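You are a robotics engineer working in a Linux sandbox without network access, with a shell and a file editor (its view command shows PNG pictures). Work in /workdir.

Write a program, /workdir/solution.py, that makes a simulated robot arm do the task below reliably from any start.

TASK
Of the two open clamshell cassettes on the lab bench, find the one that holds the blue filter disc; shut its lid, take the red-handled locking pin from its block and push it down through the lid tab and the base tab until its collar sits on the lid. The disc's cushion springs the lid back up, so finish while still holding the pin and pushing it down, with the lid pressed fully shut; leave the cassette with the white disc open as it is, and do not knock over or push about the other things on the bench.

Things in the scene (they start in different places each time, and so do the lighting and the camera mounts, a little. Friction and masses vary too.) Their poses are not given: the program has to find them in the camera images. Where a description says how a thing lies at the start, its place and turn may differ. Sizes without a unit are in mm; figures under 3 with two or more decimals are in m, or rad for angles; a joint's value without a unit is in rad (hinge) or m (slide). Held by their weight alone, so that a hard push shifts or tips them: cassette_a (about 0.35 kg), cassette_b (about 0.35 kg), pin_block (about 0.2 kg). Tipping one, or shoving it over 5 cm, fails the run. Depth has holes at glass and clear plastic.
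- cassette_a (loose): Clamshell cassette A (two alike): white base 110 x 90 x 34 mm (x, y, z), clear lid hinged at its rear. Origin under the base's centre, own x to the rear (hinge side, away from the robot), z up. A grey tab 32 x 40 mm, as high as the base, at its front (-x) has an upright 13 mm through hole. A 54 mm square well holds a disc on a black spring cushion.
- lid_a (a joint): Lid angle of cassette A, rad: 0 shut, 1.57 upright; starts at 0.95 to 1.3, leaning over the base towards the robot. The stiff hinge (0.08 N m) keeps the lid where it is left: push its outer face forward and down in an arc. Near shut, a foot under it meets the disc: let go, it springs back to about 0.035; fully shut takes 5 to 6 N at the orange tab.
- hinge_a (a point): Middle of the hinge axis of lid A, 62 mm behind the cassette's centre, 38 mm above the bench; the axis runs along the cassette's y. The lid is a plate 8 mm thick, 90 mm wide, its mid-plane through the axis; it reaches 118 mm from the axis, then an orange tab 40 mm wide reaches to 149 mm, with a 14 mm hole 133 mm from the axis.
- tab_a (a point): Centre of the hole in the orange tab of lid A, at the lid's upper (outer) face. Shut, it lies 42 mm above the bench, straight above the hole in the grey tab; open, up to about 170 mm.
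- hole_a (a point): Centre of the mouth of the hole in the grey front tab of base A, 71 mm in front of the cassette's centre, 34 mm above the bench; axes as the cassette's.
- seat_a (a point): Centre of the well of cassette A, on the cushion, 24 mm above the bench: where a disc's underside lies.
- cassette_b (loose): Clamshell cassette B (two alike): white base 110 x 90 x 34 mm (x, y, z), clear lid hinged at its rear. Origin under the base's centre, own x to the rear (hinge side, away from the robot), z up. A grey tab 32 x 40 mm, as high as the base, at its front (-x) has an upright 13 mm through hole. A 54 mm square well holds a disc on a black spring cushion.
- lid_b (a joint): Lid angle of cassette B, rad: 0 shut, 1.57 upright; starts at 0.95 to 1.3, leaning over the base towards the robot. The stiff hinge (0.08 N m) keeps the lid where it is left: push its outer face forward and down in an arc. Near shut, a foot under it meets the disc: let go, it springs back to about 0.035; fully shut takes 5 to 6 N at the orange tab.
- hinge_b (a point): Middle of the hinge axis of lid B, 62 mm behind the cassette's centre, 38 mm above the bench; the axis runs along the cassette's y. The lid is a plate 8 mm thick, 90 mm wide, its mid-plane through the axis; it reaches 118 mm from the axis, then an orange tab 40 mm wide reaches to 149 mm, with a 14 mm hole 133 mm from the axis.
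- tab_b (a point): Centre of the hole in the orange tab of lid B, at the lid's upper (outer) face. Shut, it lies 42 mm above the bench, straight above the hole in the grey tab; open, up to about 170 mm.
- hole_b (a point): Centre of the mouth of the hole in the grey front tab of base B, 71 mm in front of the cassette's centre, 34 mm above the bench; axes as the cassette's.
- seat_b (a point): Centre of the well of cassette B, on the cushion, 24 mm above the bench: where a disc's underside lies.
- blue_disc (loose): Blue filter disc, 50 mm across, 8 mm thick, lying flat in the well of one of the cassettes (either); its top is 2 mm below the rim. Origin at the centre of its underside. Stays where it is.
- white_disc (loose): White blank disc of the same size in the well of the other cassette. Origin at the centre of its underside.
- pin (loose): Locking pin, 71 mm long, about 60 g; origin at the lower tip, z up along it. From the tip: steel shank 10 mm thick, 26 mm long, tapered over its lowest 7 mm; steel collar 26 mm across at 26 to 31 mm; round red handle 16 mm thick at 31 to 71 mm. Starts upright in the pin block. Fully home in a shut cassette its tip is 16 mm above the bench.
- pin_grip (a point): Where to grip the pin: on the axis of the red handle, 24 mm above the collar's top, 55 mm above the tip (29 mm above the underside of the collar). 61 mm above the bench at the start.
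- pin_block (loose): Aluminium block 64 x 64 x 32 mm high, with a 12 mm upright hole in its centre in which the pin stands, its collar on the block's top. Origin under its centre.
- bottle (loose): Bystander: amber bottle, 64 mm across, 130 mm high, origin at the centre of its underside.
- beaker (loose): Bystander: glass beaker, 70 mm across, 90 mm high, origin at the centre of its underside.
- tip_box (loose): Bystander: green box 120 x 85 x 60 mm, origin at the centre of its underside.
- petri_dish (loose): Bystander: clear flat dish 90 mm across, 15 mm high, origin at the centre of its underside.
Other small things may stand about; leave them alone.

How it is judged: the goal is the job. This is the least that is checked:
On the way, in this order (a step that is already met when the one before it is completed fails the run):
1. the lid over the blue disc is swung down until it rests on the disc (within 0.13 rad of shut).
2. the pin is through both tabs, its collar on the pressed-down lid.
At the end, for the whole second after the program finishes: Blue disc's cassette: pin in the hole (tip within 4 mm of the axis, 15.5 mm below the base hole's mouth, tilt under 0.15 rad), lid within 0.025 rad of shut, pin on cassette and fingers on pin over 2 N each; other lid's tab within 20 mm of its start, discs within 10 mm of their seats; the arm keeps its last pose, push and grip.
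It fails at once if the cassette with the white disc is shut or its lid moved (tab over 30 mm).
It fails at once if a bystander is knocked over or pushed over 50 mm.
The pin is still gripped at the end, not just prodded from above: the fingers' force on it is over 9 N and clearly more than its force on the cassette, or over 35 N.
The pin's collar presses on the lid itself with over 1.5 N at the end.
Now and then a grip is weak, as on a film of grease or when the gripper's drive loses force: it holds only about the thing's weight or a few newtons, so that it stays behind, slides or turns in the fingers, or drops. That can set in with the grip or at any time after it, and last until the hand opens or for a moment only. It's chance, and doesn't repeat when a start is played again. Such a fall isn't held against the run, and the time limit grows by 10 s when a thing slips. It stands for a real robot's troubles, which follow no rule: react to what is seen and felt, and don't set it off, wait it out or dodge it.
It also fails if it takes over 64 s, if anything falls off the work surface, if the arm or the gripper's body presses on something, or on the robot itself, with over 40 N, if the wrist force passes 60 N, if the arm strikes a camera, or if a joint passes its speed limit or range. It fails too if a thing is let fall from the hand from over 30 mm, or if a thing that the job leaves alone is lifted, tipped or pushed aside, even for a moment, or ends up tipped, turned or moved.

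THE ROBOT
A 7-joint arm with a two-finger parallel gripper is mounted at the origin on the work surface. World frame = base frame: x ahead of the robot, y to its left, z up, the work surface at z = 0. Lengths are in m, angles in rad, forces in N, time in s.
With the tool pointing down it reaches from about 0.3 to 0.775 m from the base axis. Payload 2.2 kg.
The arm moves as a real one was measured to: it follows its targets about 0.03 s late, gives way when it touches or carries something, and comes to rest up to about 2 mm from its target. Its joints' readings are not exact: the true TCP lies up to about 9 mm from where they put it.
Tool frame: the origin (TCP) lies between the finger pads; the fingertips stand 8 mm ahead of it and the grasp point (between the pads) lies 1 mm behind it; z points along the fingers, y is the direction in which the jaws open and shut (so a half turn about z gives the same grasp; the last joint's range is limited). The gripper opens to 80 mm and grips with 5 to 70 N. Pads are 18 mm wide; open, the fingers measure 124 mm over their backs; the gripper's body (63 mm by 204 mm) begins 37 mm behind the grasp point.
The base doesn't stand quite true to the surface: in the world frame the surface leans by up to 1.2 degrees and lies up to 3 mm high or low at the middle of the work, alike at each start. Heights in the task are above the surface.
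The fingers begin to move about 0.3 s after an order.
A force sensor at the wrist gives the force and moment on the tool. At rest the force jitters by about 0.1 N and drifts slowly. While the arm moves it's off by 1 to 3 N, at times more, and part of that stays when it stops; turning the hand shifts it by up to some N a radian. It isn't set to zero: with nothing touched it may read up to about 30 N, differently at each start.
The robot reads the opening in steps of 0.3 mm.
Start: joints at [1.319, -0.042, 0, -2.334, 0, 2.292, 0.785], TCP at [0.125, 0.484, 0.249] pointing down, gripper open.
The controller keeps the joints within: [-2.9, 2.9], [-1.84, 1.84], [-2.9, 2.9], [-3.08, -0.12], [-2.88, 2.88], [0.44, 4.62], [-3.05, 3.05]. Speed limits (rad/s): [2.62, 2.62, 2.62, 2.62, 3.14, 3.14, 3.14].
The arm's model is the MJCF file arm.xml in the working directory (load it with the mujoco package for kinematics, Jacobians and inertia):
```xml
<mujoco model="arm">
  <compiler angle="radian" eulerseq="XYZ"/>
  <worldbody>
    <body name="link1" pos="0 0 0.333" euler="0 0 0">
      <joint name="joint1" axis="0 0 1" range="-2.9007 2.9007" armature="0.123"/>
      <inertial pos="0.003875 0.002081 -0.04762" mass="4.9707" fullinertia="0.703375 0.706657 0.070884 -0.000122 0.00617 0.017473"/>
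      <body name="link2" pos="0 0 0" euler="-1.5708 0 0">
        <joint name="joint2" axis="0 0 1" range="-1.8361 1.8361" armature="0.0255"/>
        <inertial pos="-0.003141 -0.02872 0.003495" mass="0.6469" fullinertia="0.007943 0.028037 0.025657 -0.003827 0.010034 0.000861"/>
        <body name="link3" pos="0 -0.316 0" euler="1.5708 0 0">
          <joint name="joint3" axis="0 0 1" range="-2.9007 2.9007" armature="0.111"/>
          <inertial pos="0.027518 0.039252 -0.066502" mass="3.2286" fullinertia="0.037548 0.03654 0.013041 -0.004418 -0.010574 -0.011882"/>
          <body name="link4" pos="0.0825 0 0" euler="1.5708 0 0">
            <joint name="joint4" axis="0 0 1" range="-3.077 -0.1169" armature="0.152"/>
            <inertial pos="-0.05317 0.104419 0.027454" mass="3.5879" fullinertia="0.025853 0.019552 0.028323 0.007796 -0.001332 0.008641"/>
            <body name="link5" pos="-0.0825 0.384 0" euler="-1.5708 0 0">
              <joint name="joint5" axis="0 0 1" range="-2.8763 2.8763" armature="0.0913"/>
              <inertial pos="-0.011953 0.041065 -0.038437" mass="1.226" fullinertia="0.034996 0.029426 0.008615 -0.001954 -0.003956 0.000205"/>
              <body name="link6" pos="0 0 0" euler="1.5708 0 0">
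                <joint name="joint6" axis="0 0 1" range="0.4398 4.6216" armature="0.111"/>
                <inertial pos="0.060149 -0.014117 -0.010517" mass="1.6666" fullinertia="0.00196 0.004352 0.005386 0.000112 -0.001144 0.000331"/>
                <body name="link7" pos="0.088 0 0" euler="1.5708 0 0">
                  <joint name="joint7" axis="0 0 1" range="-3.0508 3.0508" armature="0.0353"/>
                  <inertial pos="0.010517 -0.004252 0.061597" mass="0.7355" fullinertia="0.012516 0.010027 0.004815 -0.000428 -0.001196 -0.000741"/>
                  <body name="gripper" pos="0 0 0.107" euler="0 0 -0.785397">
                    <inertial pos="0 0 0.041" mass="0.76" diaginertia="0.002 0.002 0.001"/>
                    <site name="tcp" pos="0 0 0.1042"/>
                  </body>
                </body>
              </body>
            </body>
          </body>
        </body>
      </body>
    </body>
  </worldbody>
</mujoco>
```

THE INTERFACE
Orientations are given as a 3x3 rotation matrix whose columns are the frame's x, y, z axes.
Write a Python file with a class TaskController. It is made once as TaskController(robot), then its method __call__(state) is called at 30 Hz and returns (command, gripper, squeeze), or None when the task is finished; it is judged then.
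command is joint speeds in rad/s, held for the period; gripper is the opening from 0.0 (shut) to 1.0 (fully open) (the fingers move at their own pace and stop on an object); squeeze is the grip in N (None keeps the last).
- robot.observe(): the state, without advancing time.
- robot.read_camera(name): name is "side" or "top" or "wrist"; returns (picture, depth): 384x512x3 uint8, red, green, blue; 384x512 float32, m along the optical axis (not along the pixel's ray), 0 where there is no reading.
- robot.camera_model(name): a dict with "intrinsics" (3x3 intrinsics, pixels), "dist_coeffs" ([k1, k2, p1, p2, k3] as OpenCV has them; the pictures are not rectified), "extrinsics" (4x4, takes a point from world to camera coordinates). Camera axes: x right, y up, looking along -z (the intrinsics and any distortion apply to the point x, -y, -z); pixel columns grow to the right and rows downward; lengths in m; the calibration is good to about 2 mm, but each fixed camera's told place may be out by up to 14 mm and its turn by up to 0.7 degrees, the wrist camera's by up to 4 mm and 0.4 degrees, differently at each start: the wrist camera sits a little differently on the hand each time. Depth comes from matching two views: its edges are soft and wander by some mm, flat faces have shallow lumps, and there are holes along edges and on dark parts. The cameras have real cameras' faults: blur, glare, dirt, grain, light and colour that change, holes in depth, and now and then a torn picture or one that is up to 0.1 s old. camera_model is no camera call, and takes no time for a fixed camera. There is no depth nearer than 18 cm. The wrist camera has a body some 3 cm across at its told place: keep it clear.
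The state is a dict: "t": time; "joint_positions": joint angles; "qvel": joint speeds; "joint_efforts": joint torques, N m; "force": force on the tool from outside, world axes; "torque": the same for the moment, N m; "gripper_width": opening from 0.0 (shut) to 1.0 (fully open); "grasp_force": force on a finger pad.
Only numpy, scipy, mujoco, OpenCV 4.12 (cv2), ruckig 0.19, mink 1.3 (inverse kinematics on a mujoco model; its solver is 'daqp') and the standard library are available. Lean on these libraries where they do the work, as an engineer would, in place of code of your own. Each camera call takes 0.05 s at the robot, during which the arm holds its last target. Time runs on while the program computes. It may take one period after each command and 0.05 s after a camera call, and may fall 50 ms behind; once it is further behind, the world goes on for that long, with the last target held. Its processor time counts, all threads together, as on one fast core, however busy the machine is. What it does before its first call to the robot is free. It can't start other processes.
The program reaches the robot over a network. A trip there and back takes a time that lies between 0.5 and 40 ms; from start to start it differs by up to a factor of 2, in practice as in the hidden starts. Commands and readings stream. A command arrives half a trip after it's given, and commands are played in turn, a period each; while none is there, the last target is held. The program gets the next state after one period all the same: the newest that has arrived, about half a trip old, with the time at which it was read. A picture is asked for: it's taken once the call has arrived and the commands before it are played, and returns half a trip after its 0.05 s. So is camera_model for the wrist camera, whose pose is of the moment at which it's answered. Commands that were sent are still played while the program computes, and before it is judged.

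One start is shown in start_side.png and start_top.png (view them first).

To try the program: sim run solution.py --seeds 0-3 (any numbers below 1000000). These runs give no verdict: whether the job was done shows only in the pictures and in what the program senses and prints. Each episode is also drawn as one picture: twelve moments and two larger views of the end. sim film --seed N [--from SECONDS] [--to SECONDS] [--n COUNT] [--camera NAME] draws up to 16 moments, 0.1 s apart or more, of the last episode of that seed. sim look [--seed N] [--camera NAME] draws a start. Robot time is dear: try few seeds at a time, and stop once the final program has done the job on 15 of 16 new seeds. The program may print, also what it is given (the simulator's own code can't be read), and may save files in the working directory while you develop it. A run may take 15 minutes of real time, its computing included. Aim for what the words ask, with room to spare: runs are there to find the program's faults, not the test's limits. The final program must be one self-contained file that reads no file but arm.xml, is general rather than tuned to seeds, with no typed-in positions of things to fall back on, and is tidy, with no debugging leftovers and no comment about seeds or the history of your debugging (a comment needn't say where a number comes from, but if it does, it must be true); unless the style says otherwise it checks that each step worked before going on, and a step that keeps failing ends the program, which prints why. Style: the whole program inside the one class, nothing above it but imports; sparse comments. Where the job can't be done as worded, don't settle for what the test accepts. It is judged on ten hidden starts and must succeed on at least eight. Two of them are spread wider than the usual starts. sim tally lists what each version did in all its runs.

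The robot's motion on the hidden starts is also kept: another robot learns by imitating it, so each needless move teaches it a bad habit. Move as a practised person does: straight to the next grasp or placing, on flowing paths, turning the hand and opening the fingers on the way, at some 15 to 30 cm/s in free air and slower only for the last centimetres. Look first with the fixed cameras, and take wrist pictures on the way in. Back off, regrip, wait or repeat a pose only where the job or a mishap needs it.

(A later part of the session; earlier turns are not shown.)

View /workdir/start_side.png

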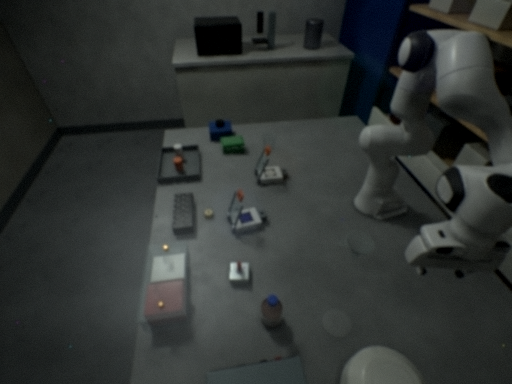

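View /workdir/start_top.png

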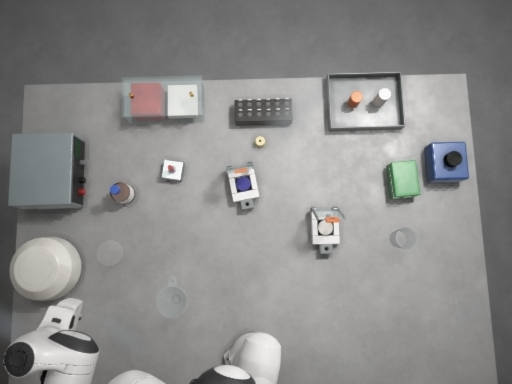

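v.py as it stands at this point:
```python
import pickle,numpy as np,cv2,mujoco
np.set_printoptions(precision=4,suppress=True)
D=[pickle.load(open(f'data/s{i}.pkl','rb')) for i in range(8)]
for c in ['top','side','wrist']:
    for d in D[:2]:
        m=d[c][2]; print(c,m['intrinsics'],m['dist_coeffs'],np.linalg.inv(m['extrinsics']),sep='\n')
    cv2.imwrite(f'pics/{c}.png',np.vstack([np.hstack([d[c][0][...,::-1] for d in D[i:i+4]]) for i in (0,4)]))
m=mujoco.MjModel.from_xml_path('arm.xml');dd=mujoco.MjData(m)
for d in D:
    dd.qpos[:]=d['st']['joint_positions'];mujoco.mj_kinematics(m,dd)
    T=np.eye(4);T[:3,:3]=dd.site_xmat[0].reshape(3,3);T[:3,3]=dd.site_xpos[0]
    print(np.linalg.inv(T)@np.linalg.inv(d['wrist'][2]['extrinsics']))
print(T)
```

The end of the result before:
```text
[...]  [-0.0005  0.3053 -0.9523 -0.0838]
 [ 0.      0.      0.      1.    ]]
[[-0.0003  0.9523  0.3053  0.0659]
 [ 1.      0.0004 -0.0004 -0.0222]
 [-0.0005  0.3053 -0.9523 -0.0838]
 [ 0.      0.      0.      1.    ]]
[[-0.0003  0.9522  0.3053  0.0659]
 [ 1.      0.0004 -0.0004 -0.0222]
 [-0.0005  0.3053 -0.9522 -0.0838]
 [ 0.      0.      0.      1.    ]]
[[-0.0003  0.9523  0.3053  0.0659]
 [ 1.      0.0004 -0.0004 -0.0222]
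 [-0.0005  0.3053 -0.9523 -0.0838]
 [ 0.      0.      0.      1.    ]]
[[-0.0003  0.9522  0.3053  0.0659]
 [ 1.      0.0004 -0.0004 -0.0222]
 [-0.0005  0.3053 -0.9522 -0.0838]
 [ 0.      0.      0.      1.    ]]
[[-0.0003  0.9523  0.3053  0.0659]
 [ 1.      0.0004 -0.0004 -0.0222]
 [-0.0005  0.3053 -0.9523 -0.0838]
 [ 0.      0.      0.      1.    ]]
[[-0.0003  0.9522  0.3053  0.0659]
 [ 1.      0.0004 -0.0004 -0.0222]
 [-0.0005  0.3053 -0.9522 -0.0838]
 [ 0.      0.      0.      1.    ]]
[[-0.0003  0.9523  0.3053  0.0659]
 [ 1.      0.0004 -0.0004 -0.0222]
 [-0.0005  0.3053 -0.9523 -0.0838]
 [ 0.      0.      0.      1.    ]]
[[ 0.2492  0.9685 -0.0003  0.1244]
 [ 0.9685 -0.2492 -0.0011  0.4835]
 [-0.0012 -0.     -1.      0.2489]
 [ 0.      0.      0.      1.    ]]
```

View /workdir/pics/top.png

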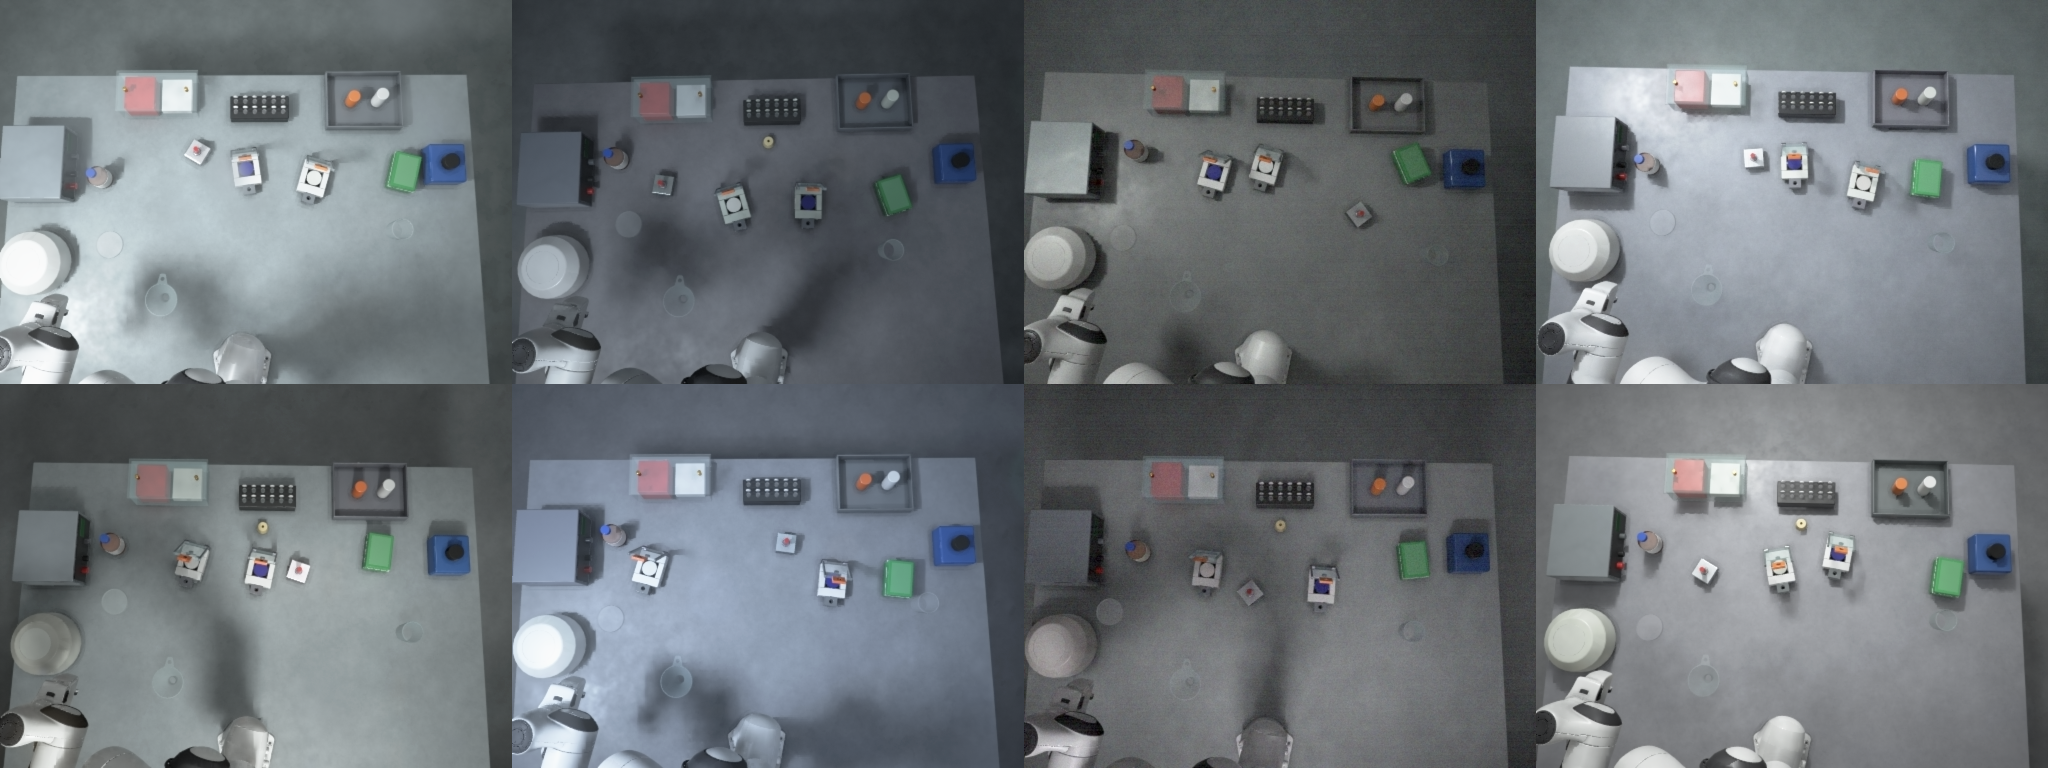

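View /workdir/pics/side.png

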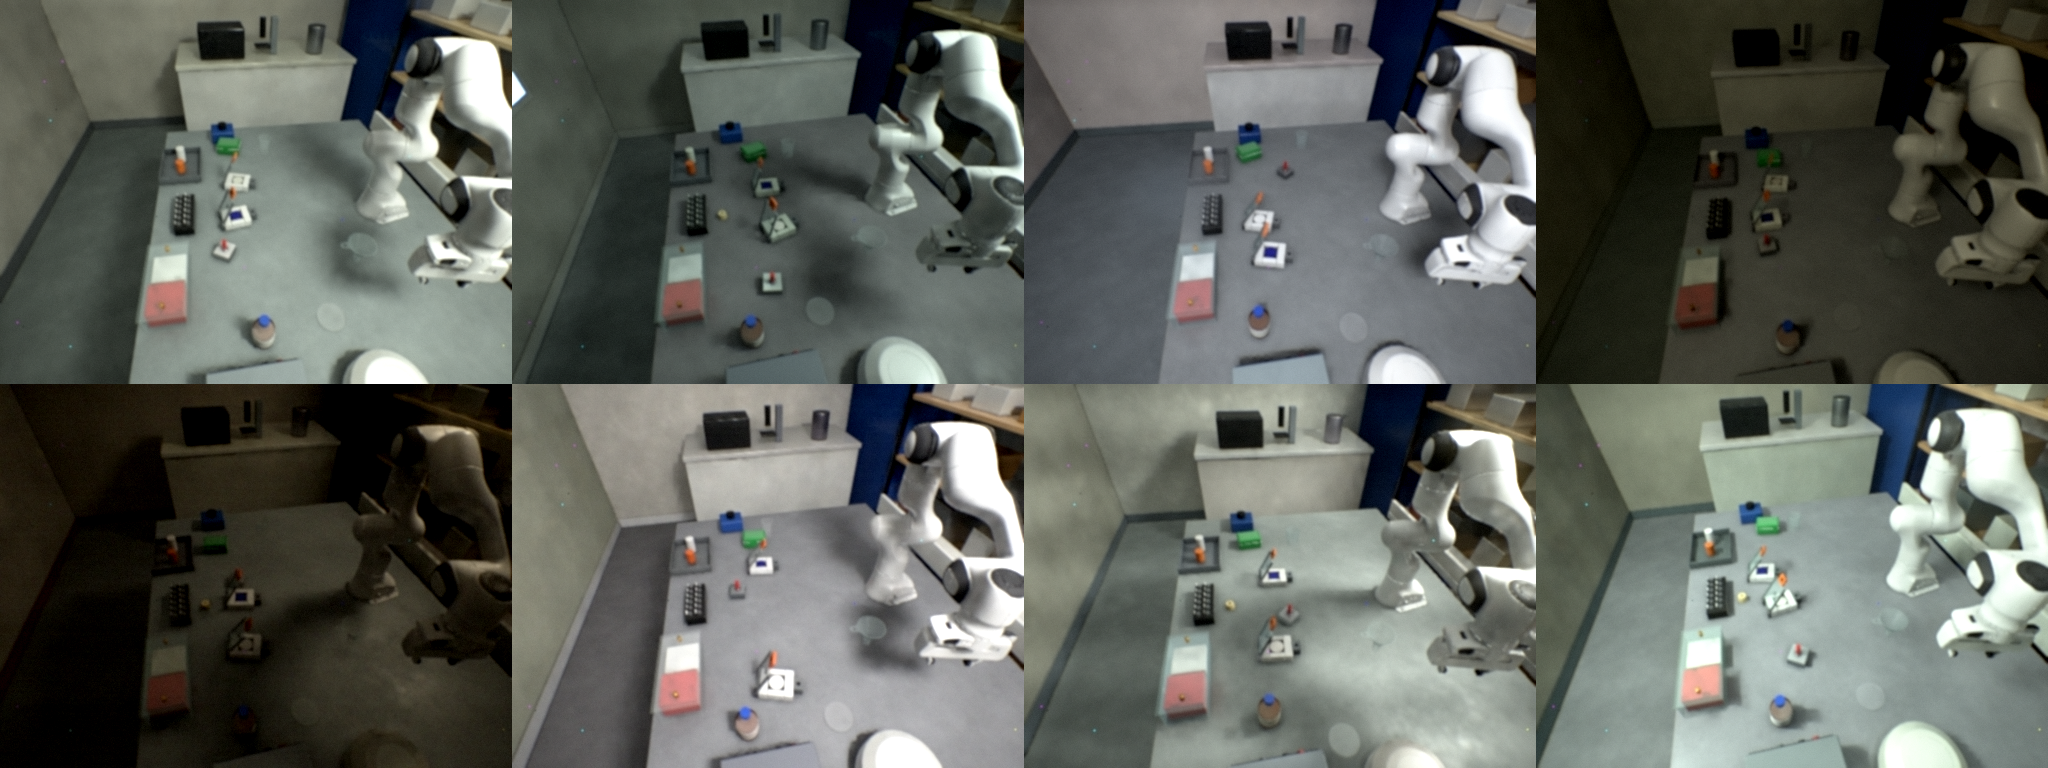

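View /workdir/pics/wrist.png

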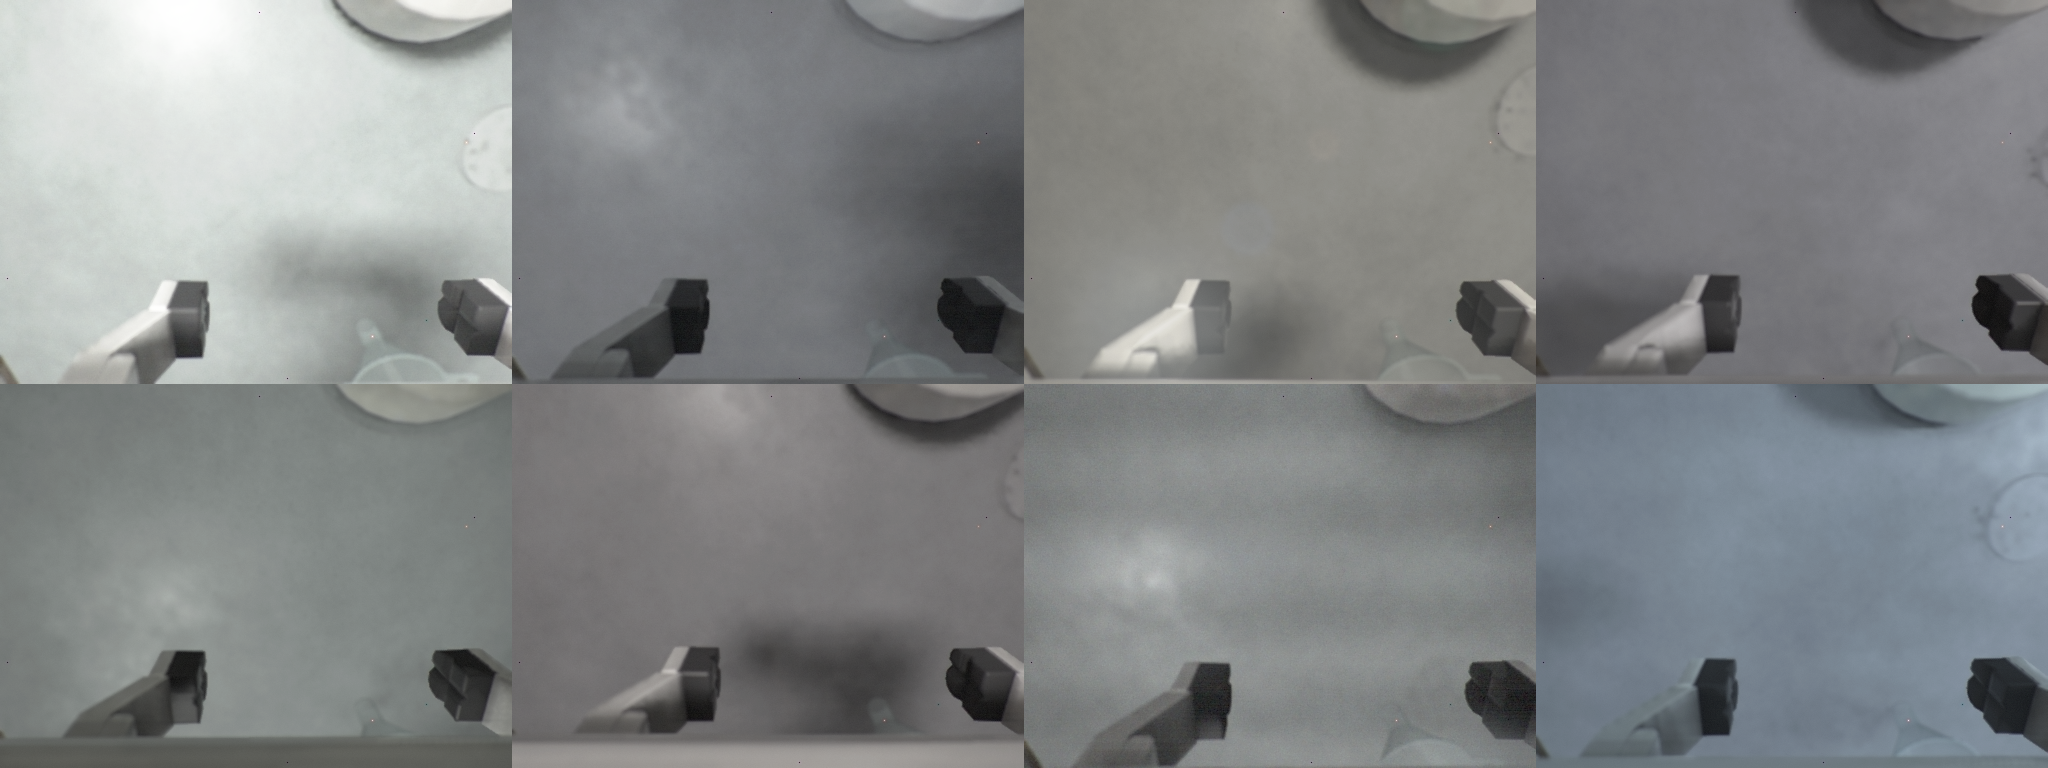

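```bash
cd /workdir; cat > v.py <<'E'
import pickle,numpy as np,cv2
D=[pickle.load(open(f'data/s{i}.pkl','rb')) for i in range(8)]
def cloud(de,m):
    K=m['intrinsics'];T=np.linalg.inv(m['extrinsics'])
    v,u=np.mgrid[:384,:512]
    P=np.stack([(u-K[0,2])/K[0,0]*de,-(v-K[1,2])/K[1,1]*de,-de],-1)
    return P@T[:3,:3].T+T[:3,3]
rows=[]
for d in D:
    im,de,m=d['top'];P=cloud(de,m)
    h=cv2.applyColorMap(np.clip((P[...,2]+.02)/.12*255,0,255).astype('u1'),cv2.COLORMAP_TURBO);h[de==0]=0
    rows.append(cv2.resize(np.hstack([im[130:240,90:390,::-1],h[130:240,90:390]]),None,fx=3.3,fy=3.3,interpolation=cv2.INTER_CUBIC))
cv2.imwrite('pics/a.png',np.vstack(rows[:4]));cv2.imwrite('pics/b.png',np.vstack(rows[4:]))
E
python v.py
```

View /workdir/pics/a.png

View /workdir/pics/b.png

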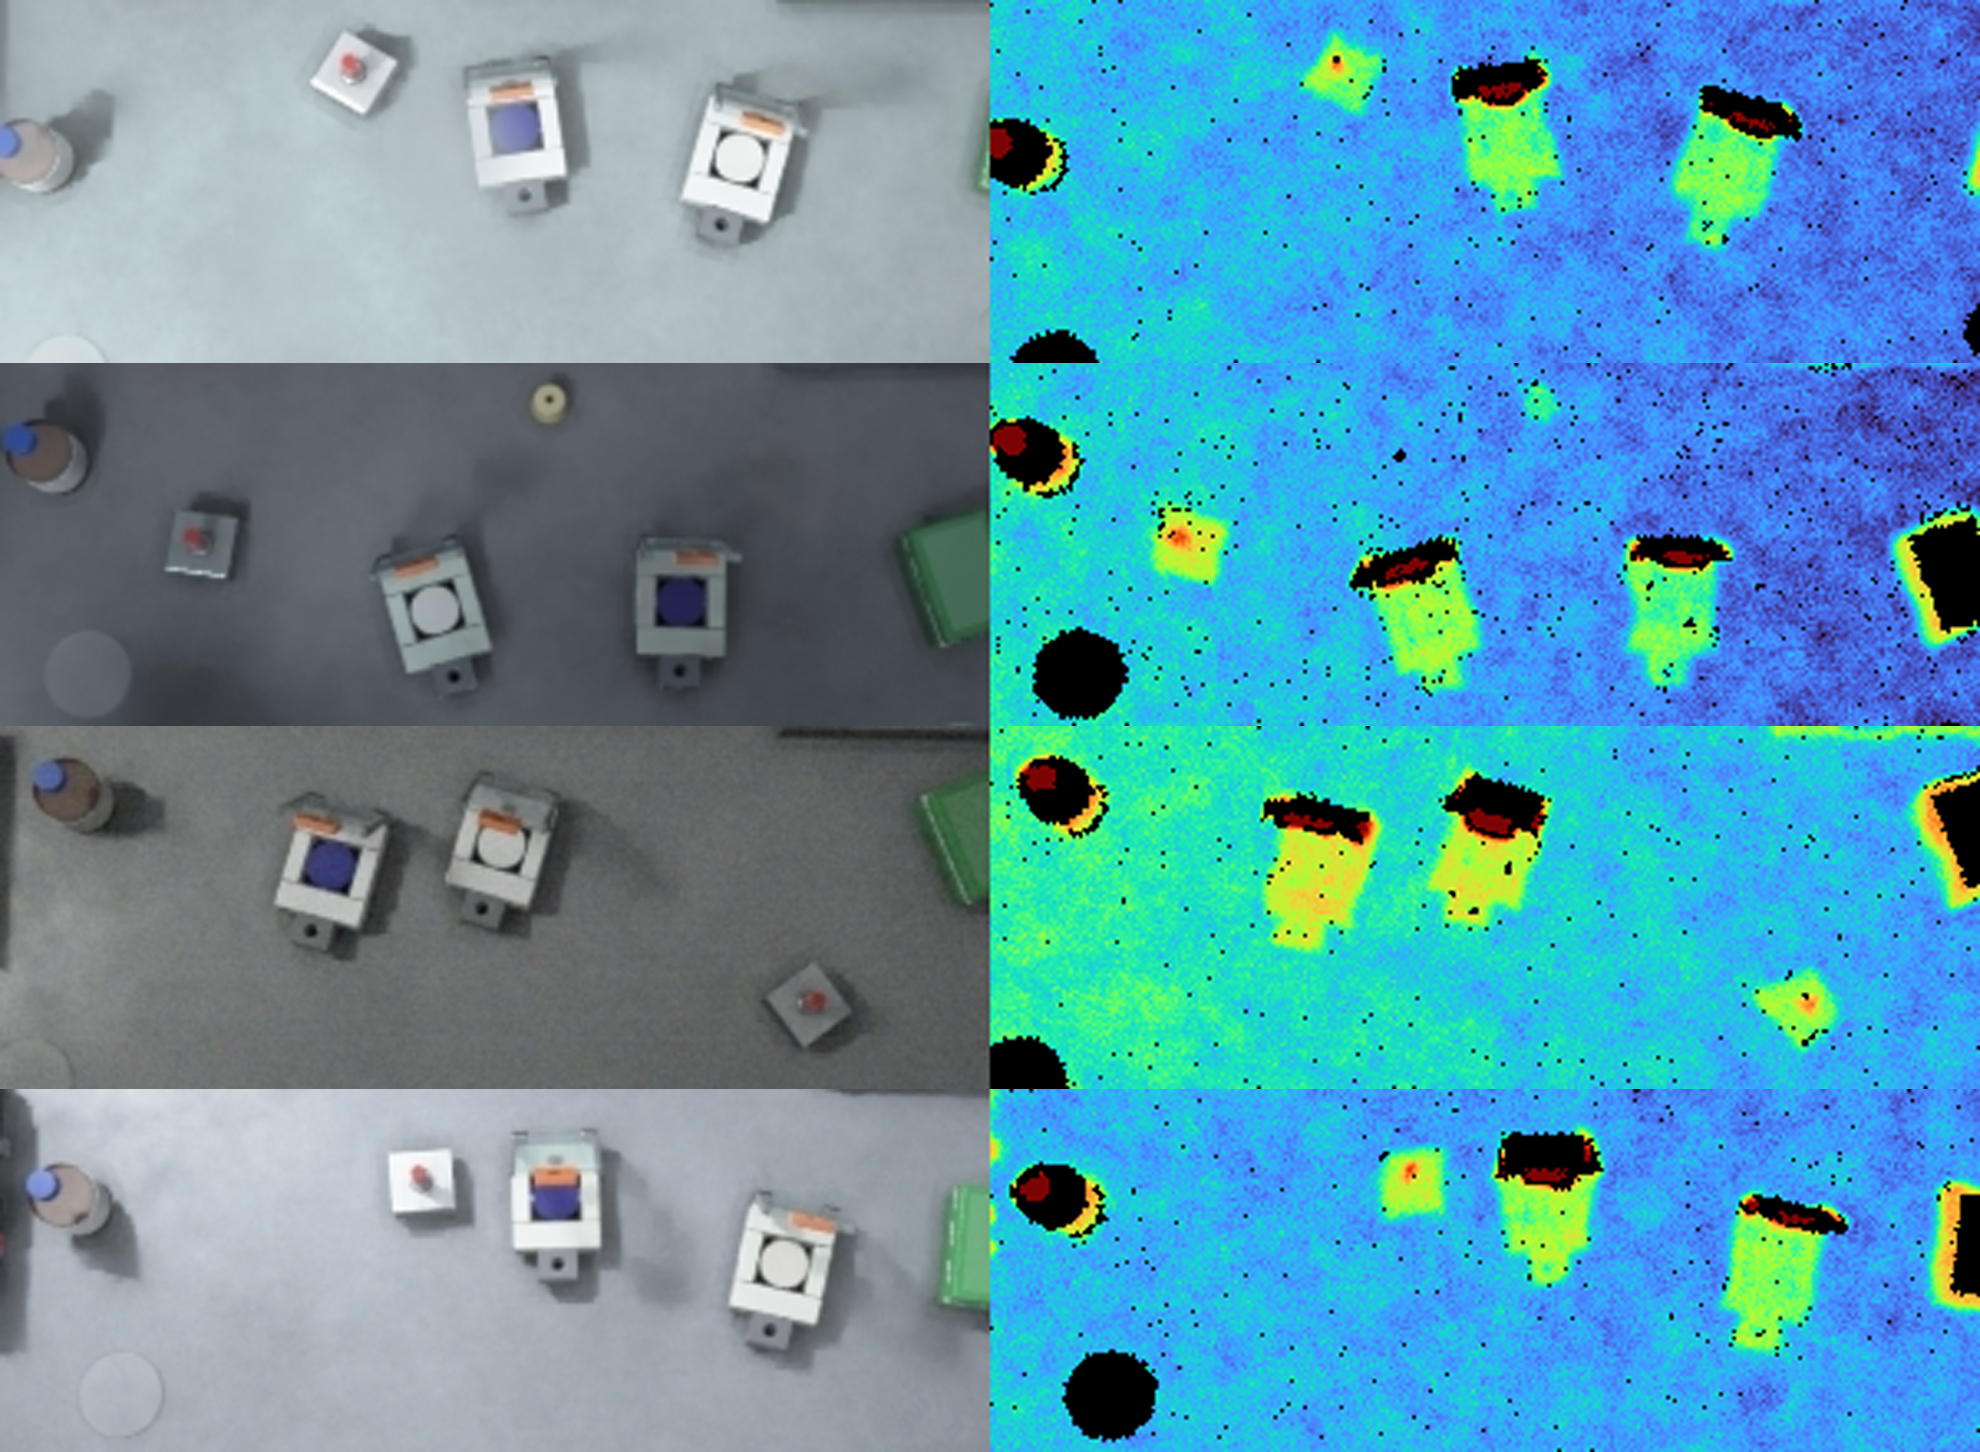

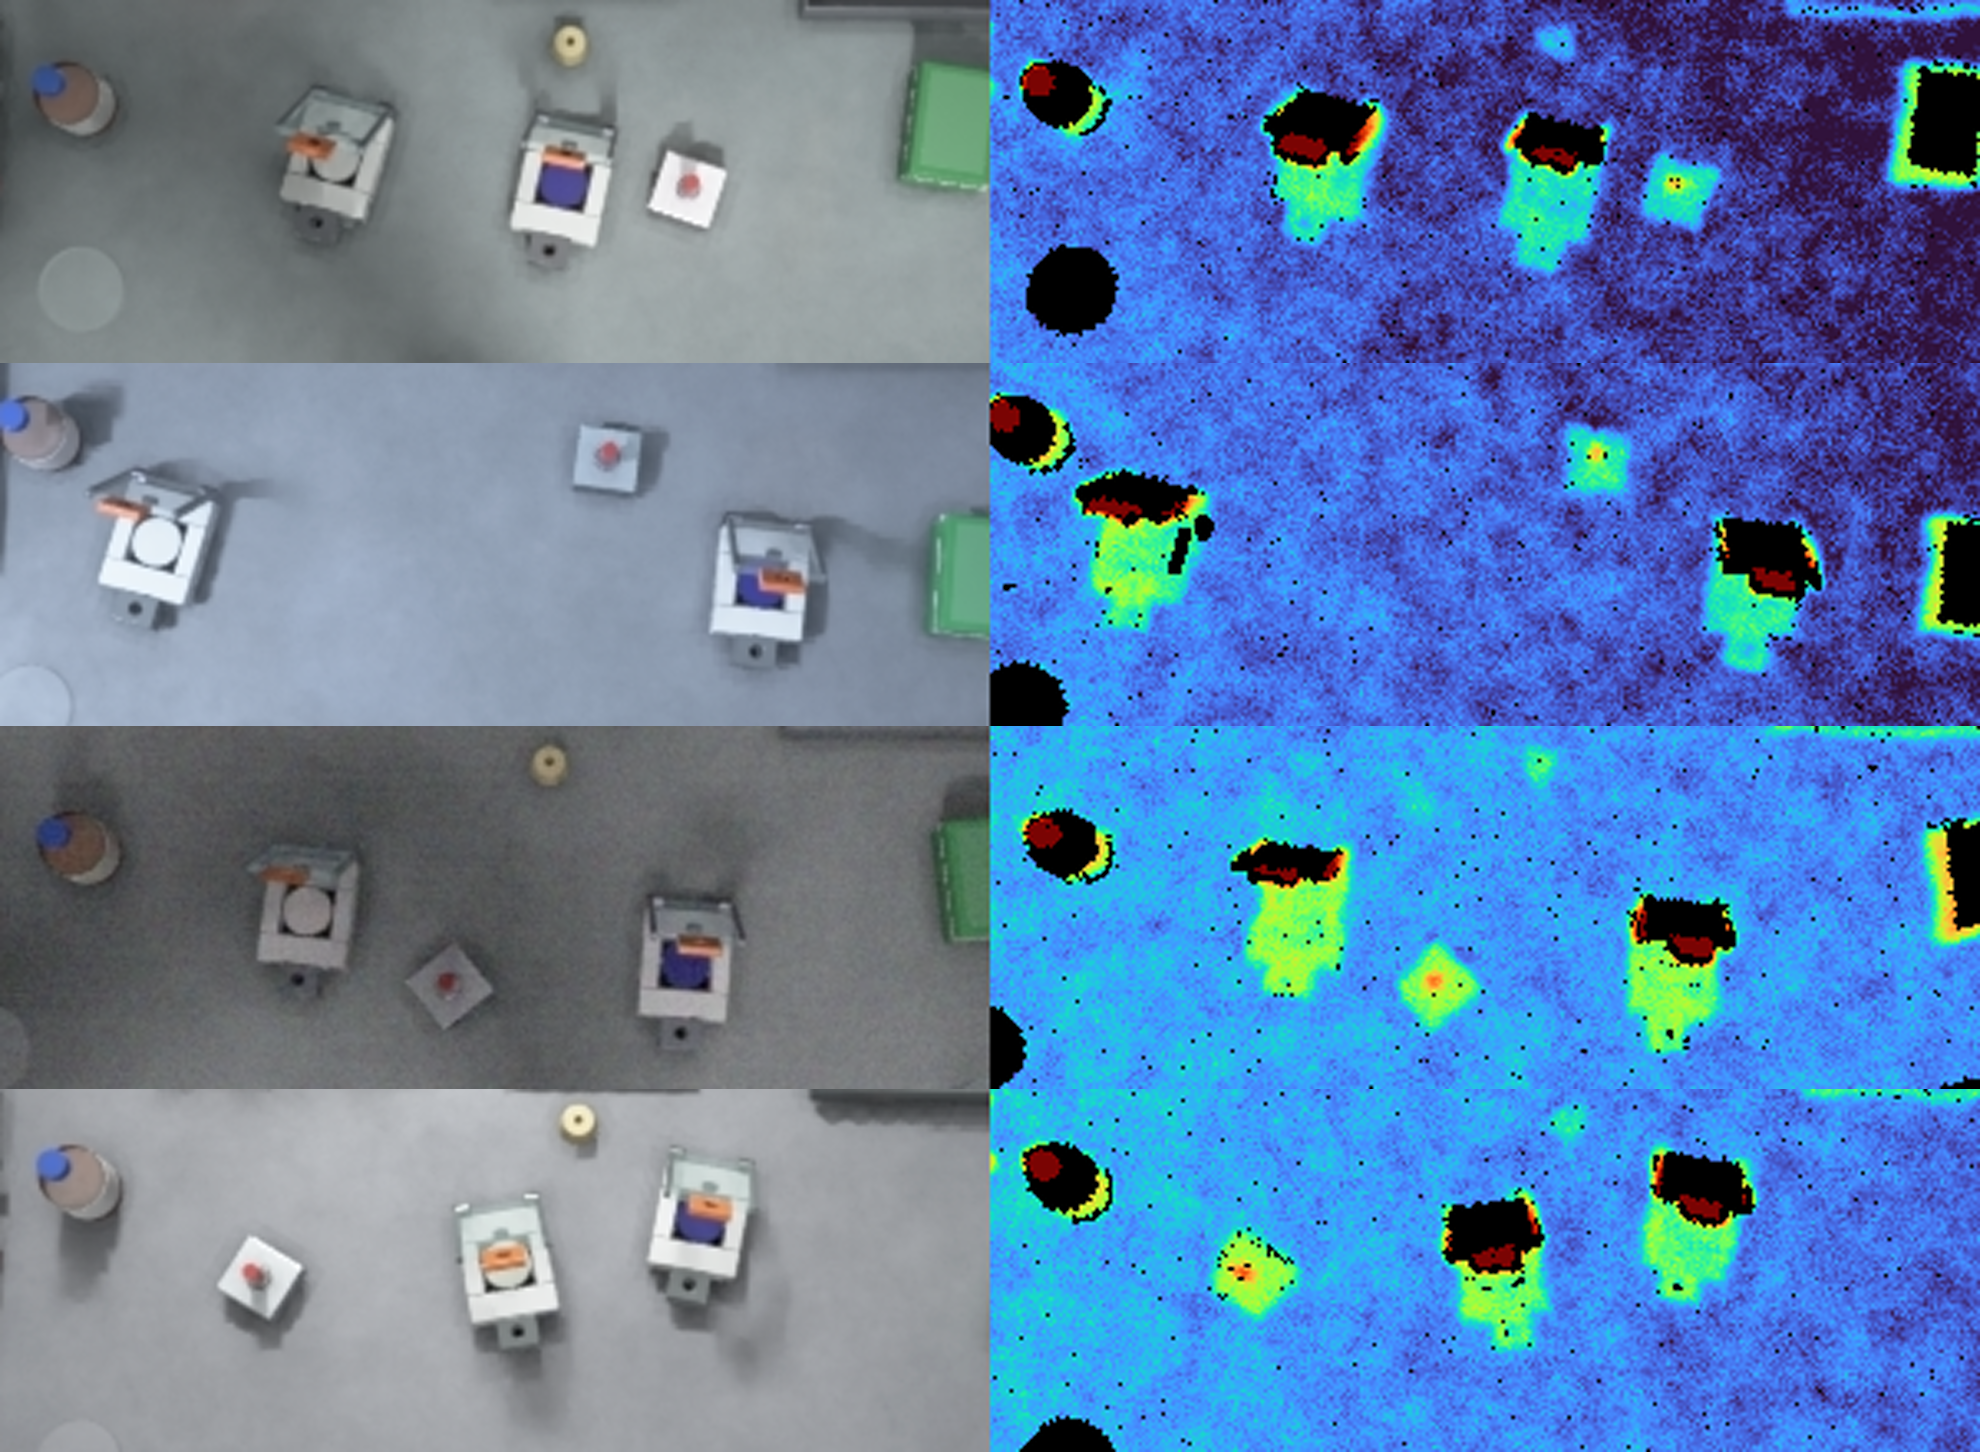

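```bash
cd /workdir; cat > solution.py <<'E'
from types import SimpleNamespace

import cv2
import mink
import mujoco
import numpy as np
import ruckig
from scipy.optimize import least_squares
from scipy.spatial.transform import Rotation


class TaskController:
    DT = 1 / 30
    UP = np.array([0.0, 0.0, 1.0])
    # Footprints as rectangles (x0, x1, y0, y1), and the height of their top.
    CASSETTE = ([(-0.055, 0.055, -0.045, 0.045), (-0.087, -0.055, -0.02, 0.02)], 0.034)
    BLOCK = ([(-0.032, 0.032, -0.032, 0.032)], 0.032)

    class Failure(Exception):
        pass

    def __init__(self, robot):
        cv2.setNumThreads(1)
        self.robot = robot
        self.model = mujoco.MjModel.from_xml_path("arm.xml")
        self.data = mujoco.MjData(self.model)
        self.config = mink.Configuration(self.model)
        self.reach = mink.FrameTask("tcp", "site", position_cost=1.0, orientation_cost=0.5)
        self.posture = mink.PostureTask(self.model, cost=[0, 0, 0.02, 0, 0.0, 0, 0])
        self.posture.set_target(np.zeros(7))
        self.limits = [mink.ConfigurationLimit(self.model, min_distance_from_limits=0.03)]
        self.lenses = {}
        self.moves = []
        self.opening, self.squeeze = 1.0, 20.0
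        self.script = None

    def __call__(self, state):
        self.state = state
        if self.script is None:
            self.config.update(state["joint_positions"])
            self.rest = self.pose_of(state["joint_positions"])
            self.script = self.job()
        self.sense()
        try:
            next(self.script)
        except StopIteration:
            return None
        except self.Failure as why:
            print("Giving up:", why)
            return None
        return self.command(), self.opening, self.squeeze

    # ---- kinematics and motion; a pose is (x, y, z, yaw, pitch, roll), all angles 0 for the tool pointing down

    def frame_of(self, q):
        self.data.qpos[:] = q
        mujoco.mj_kinematics(self.model, self.data)
        frame = np.eye(4)
        frame[:3, :3] = self.data.site_xmat[0].reshape(3, 3)
        frame[:3, 3] = self.data.site_xpos[0]
        return frame

    def pose_of(self, q):
        frame = self.frame_of(q)
        return np.r_[frame[:3, 3], Rotation.from_matrix(frame[:3, :3] * [1, -1, -1]).as_euler("ZYX")]

    @staticmethod
    def axes(pose):
        return Rotation.from_euler("ZYX", pose[..., 3:]).as_matrix() * [1, -1, -1]

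    def sense(self):
        self.hand = self.frame_of(self.state["joint_positions"])

    def command(self):
        for move in self.moves:
            move.time += self.DT
        for move in [m for m in self.moves if m.time >= m.profile.duration]:
            self.rest = self.rest + move.shift(1.0)
            self.moves.remove(move)
        pose = self.target()
        self.reach.set_target(mink.SE3.from_rotation_and_translation(mink.SO3.from_matrix(self.axes(pose)), pose[:3]))
        before = self.config.q
        for _ in range(2):
            speed = mink.solve_ik(self.config, [self.reach, self.posture], self.DT, "daqp", 1e-4, limits=self.limits)
            self.config.integrate_inplace(speed, self.DT)
        speed = (self.config.q - before) / self.DT
        speed /= max(1.0, np.abs(speed).max() / 1.8)
        self.config.update(before + speed * self.DT)
        return speed

    def progress(self, move):
        return move.profile.at_time(min(move.time, move.profile.duration))[0][0] / move.length

    def target(self):
        return self.rest + sum(m.shift(self.progress(m)) for m in self.moves)

    def goal(self):
        return self.rest + sum(m.shift(1.0) for m in self.moves)

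    def start(self, path, speed, accel=0.7, v0=0.0):
        """Add a move along the poses of `path`; moves that overlap in time add up and so blend."""
        path = np.asarray(path) - path[0]
        steps = np.linalg.norm(np.diff(path, axis=0) * [1, 1, 1, 0.15, 0.2, 0.2], axis=1)
        along = np.r_[0, np.cumsum(steps + 1e-9)]
        ask = ruckig.InputParameter(1)
        ask.target_position = [along[-1]]
        ask.max_velocity, ask.max_acceleration, ask.max_jerk = [speed], [accel], [6 * accel]
        profile = ruckig.Trajectory(1)
        ruckig.Ruckig(1).calculate(ask, profile)
        move = SimpleNamespace(profile=profile, length=along[-1], time=0.0,
                               shift=lambda s: np.array([np.interp(s * along[-1], along, c) for c in path.T]))
        self.moves.append(move)
        return move

    def go(self, pose, speed, accel=0.7):
        return self.start([self.goal(), pose], speed, accel)

    def until(self, move, seconds_left=0.0):
        while move.profile.duration - move.time > seconds_left:
            yield

    def wait(self, seconds):
        for _ in range(round(seconds / self.DT)):
            yield

    # ---- pictures

    def look(self, name):
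        picture, depth = self.robot.read_camera(name)
        lens = self.lenses[name]
        if name == "wrist":
            self.state = self.robot.observe()
            self.sense()
            frame = self.hand @ lens.frame
        else:
            frame = lens.frame
        return SimpleNamespace(picture=picture, depth=depth, lens=lens, frame=frame, hand=self.hand)

    def add_lens(self, name):
        told = self.robot.camera_model(name)
        k, dist = np.array(told["intrinsics"], float), np.array(told["dist_coeffs"], float)
        frame = np.linalg.inv(told["extrinsics"]) @ np.diag([1.0, -1, -1, 1])
        if name == "wrist":
            frame = np.linalg.inv(self.hand) @ frame
        pixels = np.mgrid[:512, :384].T.astype(np.float32)
        rays = cv2.undistortPoints(pixels.reshape(-1, 1, 2), k, dist).reshape(384, 512, 2)
        self.lenses[name] = SimpleNamespace(k=k, dist=dist, frame=frame, rays=np.dstack([rays, np.ones((384, 512), np.float32)]))

    @staticmethod
    def project(view, points):
        p = (np.asarray(points) - view.frame[:3, 3]) @ view.frame[:3, :3]
        xy = np.clip(p[..., :2] / np.maximum(p[..., 2:], 1e-3), -1.1, 1.1)
        k1, k2, p1, p2, k3 = view.lens.dist
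        x, y = xy[..., 0], xy[..., 1]
        r2 = x * x + y * y
        radial = 1 + r2 * (k1 + r2 * (k2 + r2 * k3))
        k = view.lens.k
        return np.stack([k[0, 2] + k[0, 0] * (x * radial + 2 * p1 * x * y + p2 * (r2 + 2 * x * x)),
                         k[1, 2] + k[1, 1] * (y * radial + 2 * p2 * x * y + p1 * (r2 + 2 * y * y))], -1)

    def sample(self, view, image, points, outside=0.0):
        pixels = self.project(view, points).astype(np.float32)
        values = cv2.remap(image, np.atleast_3d(pixels.reshape(-1, pixels.shape[-2], 2)), None, cv2.INTER_LINEAR,
                           borderValue=(outside,) * 3)
        return values.reshape(pixels.shape[:-1] + image.shape[2:])

    def survey(self, view):
        """Fit the bench plane; give each pixel its height above it and its colour relative to the bench's."""
        cloud = (view.lens.rays * view.depth[..., None]) @ view.frame[:3, :3].T.astype(np.float32)
        cloud += view.frame[:3, 3].astype(np.float32)
        few = cloud[::6, ::6]
        bench = (view.depth[::6, ::6] > 0) & (np.abs(few[..., 2]) < 0.06) & self.reachable(few)
        if bench.sum() < 100:
            return False
        points = few[bench].astype(float)
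        design = np.c_[points[:, :2], np.ones(len(points))]
        plane = np.array([0, 0, np.median(points[:, 2])])
        for band in (0.02, 0.012, 0.008, 0.006):
            near = np.abs(points[:, 2] - design @ plane) < band
            plane = np.linalg.lstsq(design[near], points[near, 2], rcond=None)[0]
        view.plane, view.cloud = plane, cloud
        view.height = cloud @ np.float32([-plane[0], -plane[1], 1]) - np.float32(plane[2])
        view.height[view.depth == 0] = np.nan
        grey = np.median(view.picture[::6, ::6][bench][near], axis=0) + 1.0
        view.colour = view.picture * np.float32(grey.mean() / grey)
        return True

    @staticmethod
    def reachable(points):
        distance = np.hypot(points[..., 0], points[..., 1])
        return (distance > 0.25) & (distance < 0.8) & (points[..., 0] > 0.1)

    @staticmethod
    def tint(colour, name):
        r, g, b = np.moveaxis(colour.astype(np.float32), -1, 0)
        excess = {"red": r - g - 1.5 * np.abs(g - b), "orange": np.minimum(r - g, 2.5 * (g - b)), "blue": b - np.maximum(r, g)}[name]
        return excess / (np.maximum(r, b) + 15)

    @staticmethod
    def placed(plane, x, y, yaw):
        """Frame of a thing standing on the bench."""
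        z = np.array([-plane[0], -plane[1], 1.0])
        z /= np.linalg.norm(z)
        side = np.cross(z, [np.cos(yaw), np.sin(yaw), 0])
        side /= np.linalg.norm(side)
        frame = np.eye(4)
        frame[:3] = np.c_[np.cross(side, z), side, z, [x, y, plane @ [x, y, 1]]]
        return frame

    @staticmethod
    def within(frame, points):
        return np.asarray(points) @ frame[:3, :3].T + frame[:3, 3]

    def footprints(self, view, shape, centre, span, yaws, cell, count=1):
        """Best matches (score, frame) of a flat-topped shape in the height picture."""
        boxes, top = shape
        half = int((np.abs(boxes).max() * 1.2 + 0.02) / cell)
        nx, ny = (np.asarray(span) / cell).astype(int) + half
        grid = np.moveaxis(np.mgrid[-nx:nx + 1, -ny:ny + 1], 0, -1) * cell + centre
        points = np.dstack([grid, grid @ view.plane[:2] + view.plane[2] + top])
        height = self.sample(view, view.height, points, np.nan)
        level = np.nan_to_num(np.clip((height - 0.62 * top) / (0.25 * top), -1, 1) * (height < top + 0.018)).astype(np.float32)
        u, v = np.mgrid[-half:half + 1, -half:half + 1] * cell
        scores = []
        for yaw in yaws:
            x, y = u * np.cos(yaw) + v * np.sin(yaw), v * np.cos(yaw) - u * np.sin(yaw)
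            out = np.min([np.maximum(np.maximum(a - x, x - b), np.maximum(c - y, y - d)) for a, b, c, d in boxes], axis=0)
            inner = np.clip(0.5 - out / cell, 0, 1)
            ring = np.clip(0.5 + (0.016 - out) / cell, 0, 1) - inner
            scores.append(cv2.matchTemplate(level, np.float32(inner / inner.sum() - ring / ring.sum()) / 2, cv2.TM_CCORR))
        scores = np.array(scores)
        found = []
        for _ in range(count):
            k, i, j = np.unravel_index(scores.argmax(), scores.shape)
            found.append((scores[k, i, j], self.placed(view.plane, *grid[i + half, j + half], yaws[k])))
            gap = int(0.07 / cell)
            scores[:, max(i - gap, 0):i + gap, max(j - gap, 0):j + gap] = -1
        return found

    @staticmethod
    def on_lid(angle, radius, across=0.0, above=0.0):
        """Point of the lid in the cassette's frame; `above` counts from the lid's mid-plane."""
        c, s = np.cos(angle), np.sin(angle)
        return np.stack(np.broadcast_arrays(0.062 - radius * c + above * s, across, 0.038 + radius * s + above * c), -1)

    def lid_angle(self, view, cassette):
        angles = np.arange(-0.04, 1.6, 0.02)
        radius, across = np.mgrid[0.121:0.149:0.005, -0.016:0.017:0.004].reshape(2, -1)
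        points = self.within(cassette, self.on_lid(angles[:, None], radius, across))
        match = self.tint(self.sample(view, view.colour, points), "orange").clip(0, 0.4).mean(1)
        best = match >= 0.9 * match.max()
        return angles[best].mean(), match.max()

    def find_things(self, view):
        cassettes, blocks = [], []
        disc = [(0.016 * np.cos(a), 0.016 * np.sin(a), 0.032) for a in np.arange(0, 6.28, 0.26)]
        for _, rough in self.footprints(view, self.CASSETTE, (0.48, 0), (0.3, 0.6), np.arange(-1.2, 1.21, 0.15), 0.005, 6):
            score, frame = self.footprints(view, self.CASSETTE, rough[:2, 3], (0.01, 0.01),
                                           self.yaw_of(rough) + np.arange(-0.15, 0.16, 0.03), 0.0025)[0]
            angle, orange = self.lid_angle(view, frame)
            blue = np.percentile(self.tint(self.sample(view, view.colour, self.within(frame, disc)), "blue"), 75)
            cassettes.append(SimpleNamespace(frame=frame, angle=angle, blue=blue, score=score, orange=orange))
        handle = [(x, y, 0.065) for x in np.arange(-0.009, 0.01, 0.003) for y in np.arange(-0.009, 0.01, 0.003)]
        for score, frame in self.footprints(view, self.BLOCK, (0.48, 0), (0.3, 0.6), np.arange(0, 1.57, 0.196), 0.004, 8):
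            red = np.percentile(self.tint(self.sample(view, view.colour, self.within(frame, handle)), "red"), 85)
            blocks.append(SimpleNamespace(frame=frame, score=score, red=red))
        return cassettes, blocks

    @staticmethod
    def yaw_of(frame):
        return np.arctan2(frame[1, 0], frame[0, 0])
E
cat > off.py <<'E'
import pickle,numpy as np,cv2,time
from solution import TaskController as TC
np.set_printoptions(precision=3,suppress=True,linewidth=160)
class R:
    def __init__(s,d): s.d=d
    def read_camera(s,n): return s.d[n][:2]
    def camera_model(s,n): return s.d[n][2]
    def observe(s): return s.d['st']
def load(i):
    d=pickle.load(open(f'data/s{i}.pkl','rb'));c=TC(R(d));c.state=d['st'];c.sense();c.add_lens('top');c.add_lens('wrist');return c
if __name__=='__main__':
  for i in range(8):
    c=load(i);t=time.time();v=c.look('top');c.survey(v);t1=time.time();cs,bs=c.find_things(v)
    print(i,v.plane,t1-t,time.time()-t1)
    for k in cs[:4]: print('  C',k.frame[:3,3],np.array([c.yaw_of(k.frame),k.angle,k.score,k.orange,k.blue]))
    for k in bs[:4]: print('  B',k.frame[:3,3],np.array([k.score,k.red]))
    w=c.look('wrist');print(c.survey(w),getattr(w,'plane',0))
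E
python off.py
```

```text
0 [-0.005  0.019  0.007] 0.005044221878051758 0.09503936767578125
  C [ 0.578 -0.24  -0.   ] [-0.33   1.23   0.654  0.249 -0.083]
  C [ 0.62  -0.015  0.004] [0.12  1.15  0.598 0.219 0.253]
  C [0.202 0.26  0.011] [-0.6    0.14   0.322  0.003 -0.001]
  C [0.365 0.435 0.013] [ 0.78   0.88   0.315  0.028 -0.042]
  B [0.676 0.152 0.006] [0.7   0.387]
  B [ 0.576 -0.024  0.004] [0.45  0.035]
  B [ 0.556 -0.248 -0.   ] [0.406 0.009]
  B [0.592 0.468 0.013] [0.365 0.066]
True [-0.007  0.004  0.004]
1 [-0.006  0.027  0.007] 0.005602121353149414 0.08249497413635254
  C [ 0.49  -0.152 -0.   ] [-0.06   1.26   0.607  0.247  0.421]
  C [0.485 0.098 0.007] [ 0.24   1.28   0.586  0.251 -0.05 ]
  C [0.573 0.338 0.013] [-0.299  0.89   0.348  0.011 -0.021]
  C [ 0.527 -0.44  -0.008] [-1.2    0.77   0.325  0.    -0.269]
  B [0.556 0.34  0.013] [0.713 0.386]
  B [ 0.44  -0.144  0.   ] [ 0.467 -0.105]
  B [0.444 0.088 0.007] [ 0.449 -0.117]
  B [0.644 0.488 0.016] [0.369 0.057]
True [-0.004  0.002  0.005]
2 [0.001 0.019 0.015] 0.005618095397949219 0.08580708503723145
  C [0.608 0.18  0.019] [-0.27   1.22   0.624  0.276  0.432]
  C [0.625 0.007 0.016] [-0.33   1.13   0.561  0.327 -0.012]
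  C [ 0.662 -0.482  0.006] [ 0.06   1.58   0.373  0.005 -0.293]
  C [0.207 0.258 0.02 ] [-0.57   0.68   0.333  0.     0.015]
  B [ 0.468 -0.312  0.009] [0.693 0.358]
  B [0.592 0.024 0.016] [0.461 0.016]
  B [0.564 0.192 0.019] [0.393 0.011]
  B [0.668 0.436 0.024] [0.354 0.067]
True [0.001 0.003 0.002]
3 [-0.006  0.008  0.01 ] 0.005491495132446289 0.08408379554748535
  C [ 0.545 -0.268  0.004] [-0.18   1.29   0.694  0.265 -0.096]
  C [ 0.607 -0.033  0.005] [0.06  1.12  0.573 0.335 0.352]
  C [ 0.583 -0.48   0.002] [-0.09   0.77   0.354  0.    -0.367]
  C [0.64  0.118 0.006] [ 0.78   0.85   0.345  0.053 -0.075]
  B [0.624 0.108 0.006] [0.782 0.264]
  B [ 0.568 -0.036  0.006] [ 0.476 -0.038]
  B [ 0.492 -0.252  0.004] [0.423 0.019]
  B [0.596 0.46  0.009] [0.377 0.033]
True [-0.005  0.002  0.005]
4 [-0.006  0.018 -0.008] 0.0062923431396484375 0.08756470680236816
  C [ 0.55  -0.038 -0.012] [-0.18   1.17   0.588  0.292  0.354]
  C [ 0.578  0.195 -0.008] [-0.33   1.     0.492  0.327 -0.055]
  C [ 0.632 -0.445 -0.02 ] [-0.12   0.77   0.351  0.    -0.302]
  C [ 0.54  -0.165 -0.014] [ 1.26   1.43   0.338  0.016 -0.061]
  B [ 0.548 -0.168 -0.014] [0.774 0.361]
  B [ 0.536  0.204 -0.007] [0.489 0.018]
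  B [ 0.508 -0.028 -0.011] [0.436 0.036]
  B [ 0.636  0.464 -0.003] [0.375 0.126]
True [-0.004  0.002  0.   ]
5 [-0.005  0.017 -0.003] 0.006262302398681641 0.08877682685852051
  C [ 0.503 -0.265 -0.01 ] [-0.15   0.98   0.528  0.32   0.386]
  C [ 0.557  0.352 -0.   ] [-0.3    1.18   0.496  0.246 -0.114]
  C [ 0.515 -0.49  -0.014] [-0.15   0.77   0.331  0.    -0.33 ]
  C [0.192 0.265 0.   ] [ 0.45   1.46   0.323  0.001 -0.001]
  B [ 0.632 -0.108 -0.008] [0.713 0.367]
  B [ 0.48  -0.248 -0.01 ] [ 0.469 -0.014]
  B [0.516 0.372 0.   ] [ 0.44  -0.049]
  B [0.668 0.468 0.001] [0.39  0.065]
True [-0.001  0.004  0.002]
6 [-0.001  0.007  0.005] 0.00503087043762207 0.08231210708618164
  C [0.55  0.19  0.006] [-0.15   1.22   0.614  0.258 -0.049]
  C [ 0.502 -0.19   0.003] [-0.06   1.15   0.558  0.261  0.406]
  C [ 0.607 -0.495  0.001] [-0.3    1.56   0.366  0.004 -0.301]
  C [0.402 0.508 0.008] [1.14  0.465 0.325 0.003 0.012]
  B [0.476 0.048 0.005] [0.763 0.344]
  B [ 0.46  -0.184  0.003] [0.48  0.027]
  B [0.5   0.208 0.006] [0.428 0.021]
  B [0.608 0.42  0.007] [0.354 0.108]
True [-0.004  0.002  0.007]
7 [ 0.005  0.015 -0.001] 0.005006074905395508 0.08769083023071289
  C [ 0.615 -0.178 -0.   ] [-0.18   0.98   0.531  0.302  0.396]
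  C [0.562 0.02  0.002] [ 0.21   0.97   0.502  0.291 -0.113]
  C [0.542 0.263 0.006] [ 1.26   0.98   0.378  0.021 -0.017]
  C [ 0.552 -0.545 -0.006] [-0.15   0.77   0.38   0.    -0.364]
  B [0.544 0.272 0.006] [0.713 0.333]
  B [ 0.572 -0.168 -0.001] [ 0.51  -0.022]
  B [0.52  0.016 0.002] [ 0.509 -0.036]
  B [0.628 0.456 0.009] [0.378 0.037]
True [-0.001 -0.     0.005]
```

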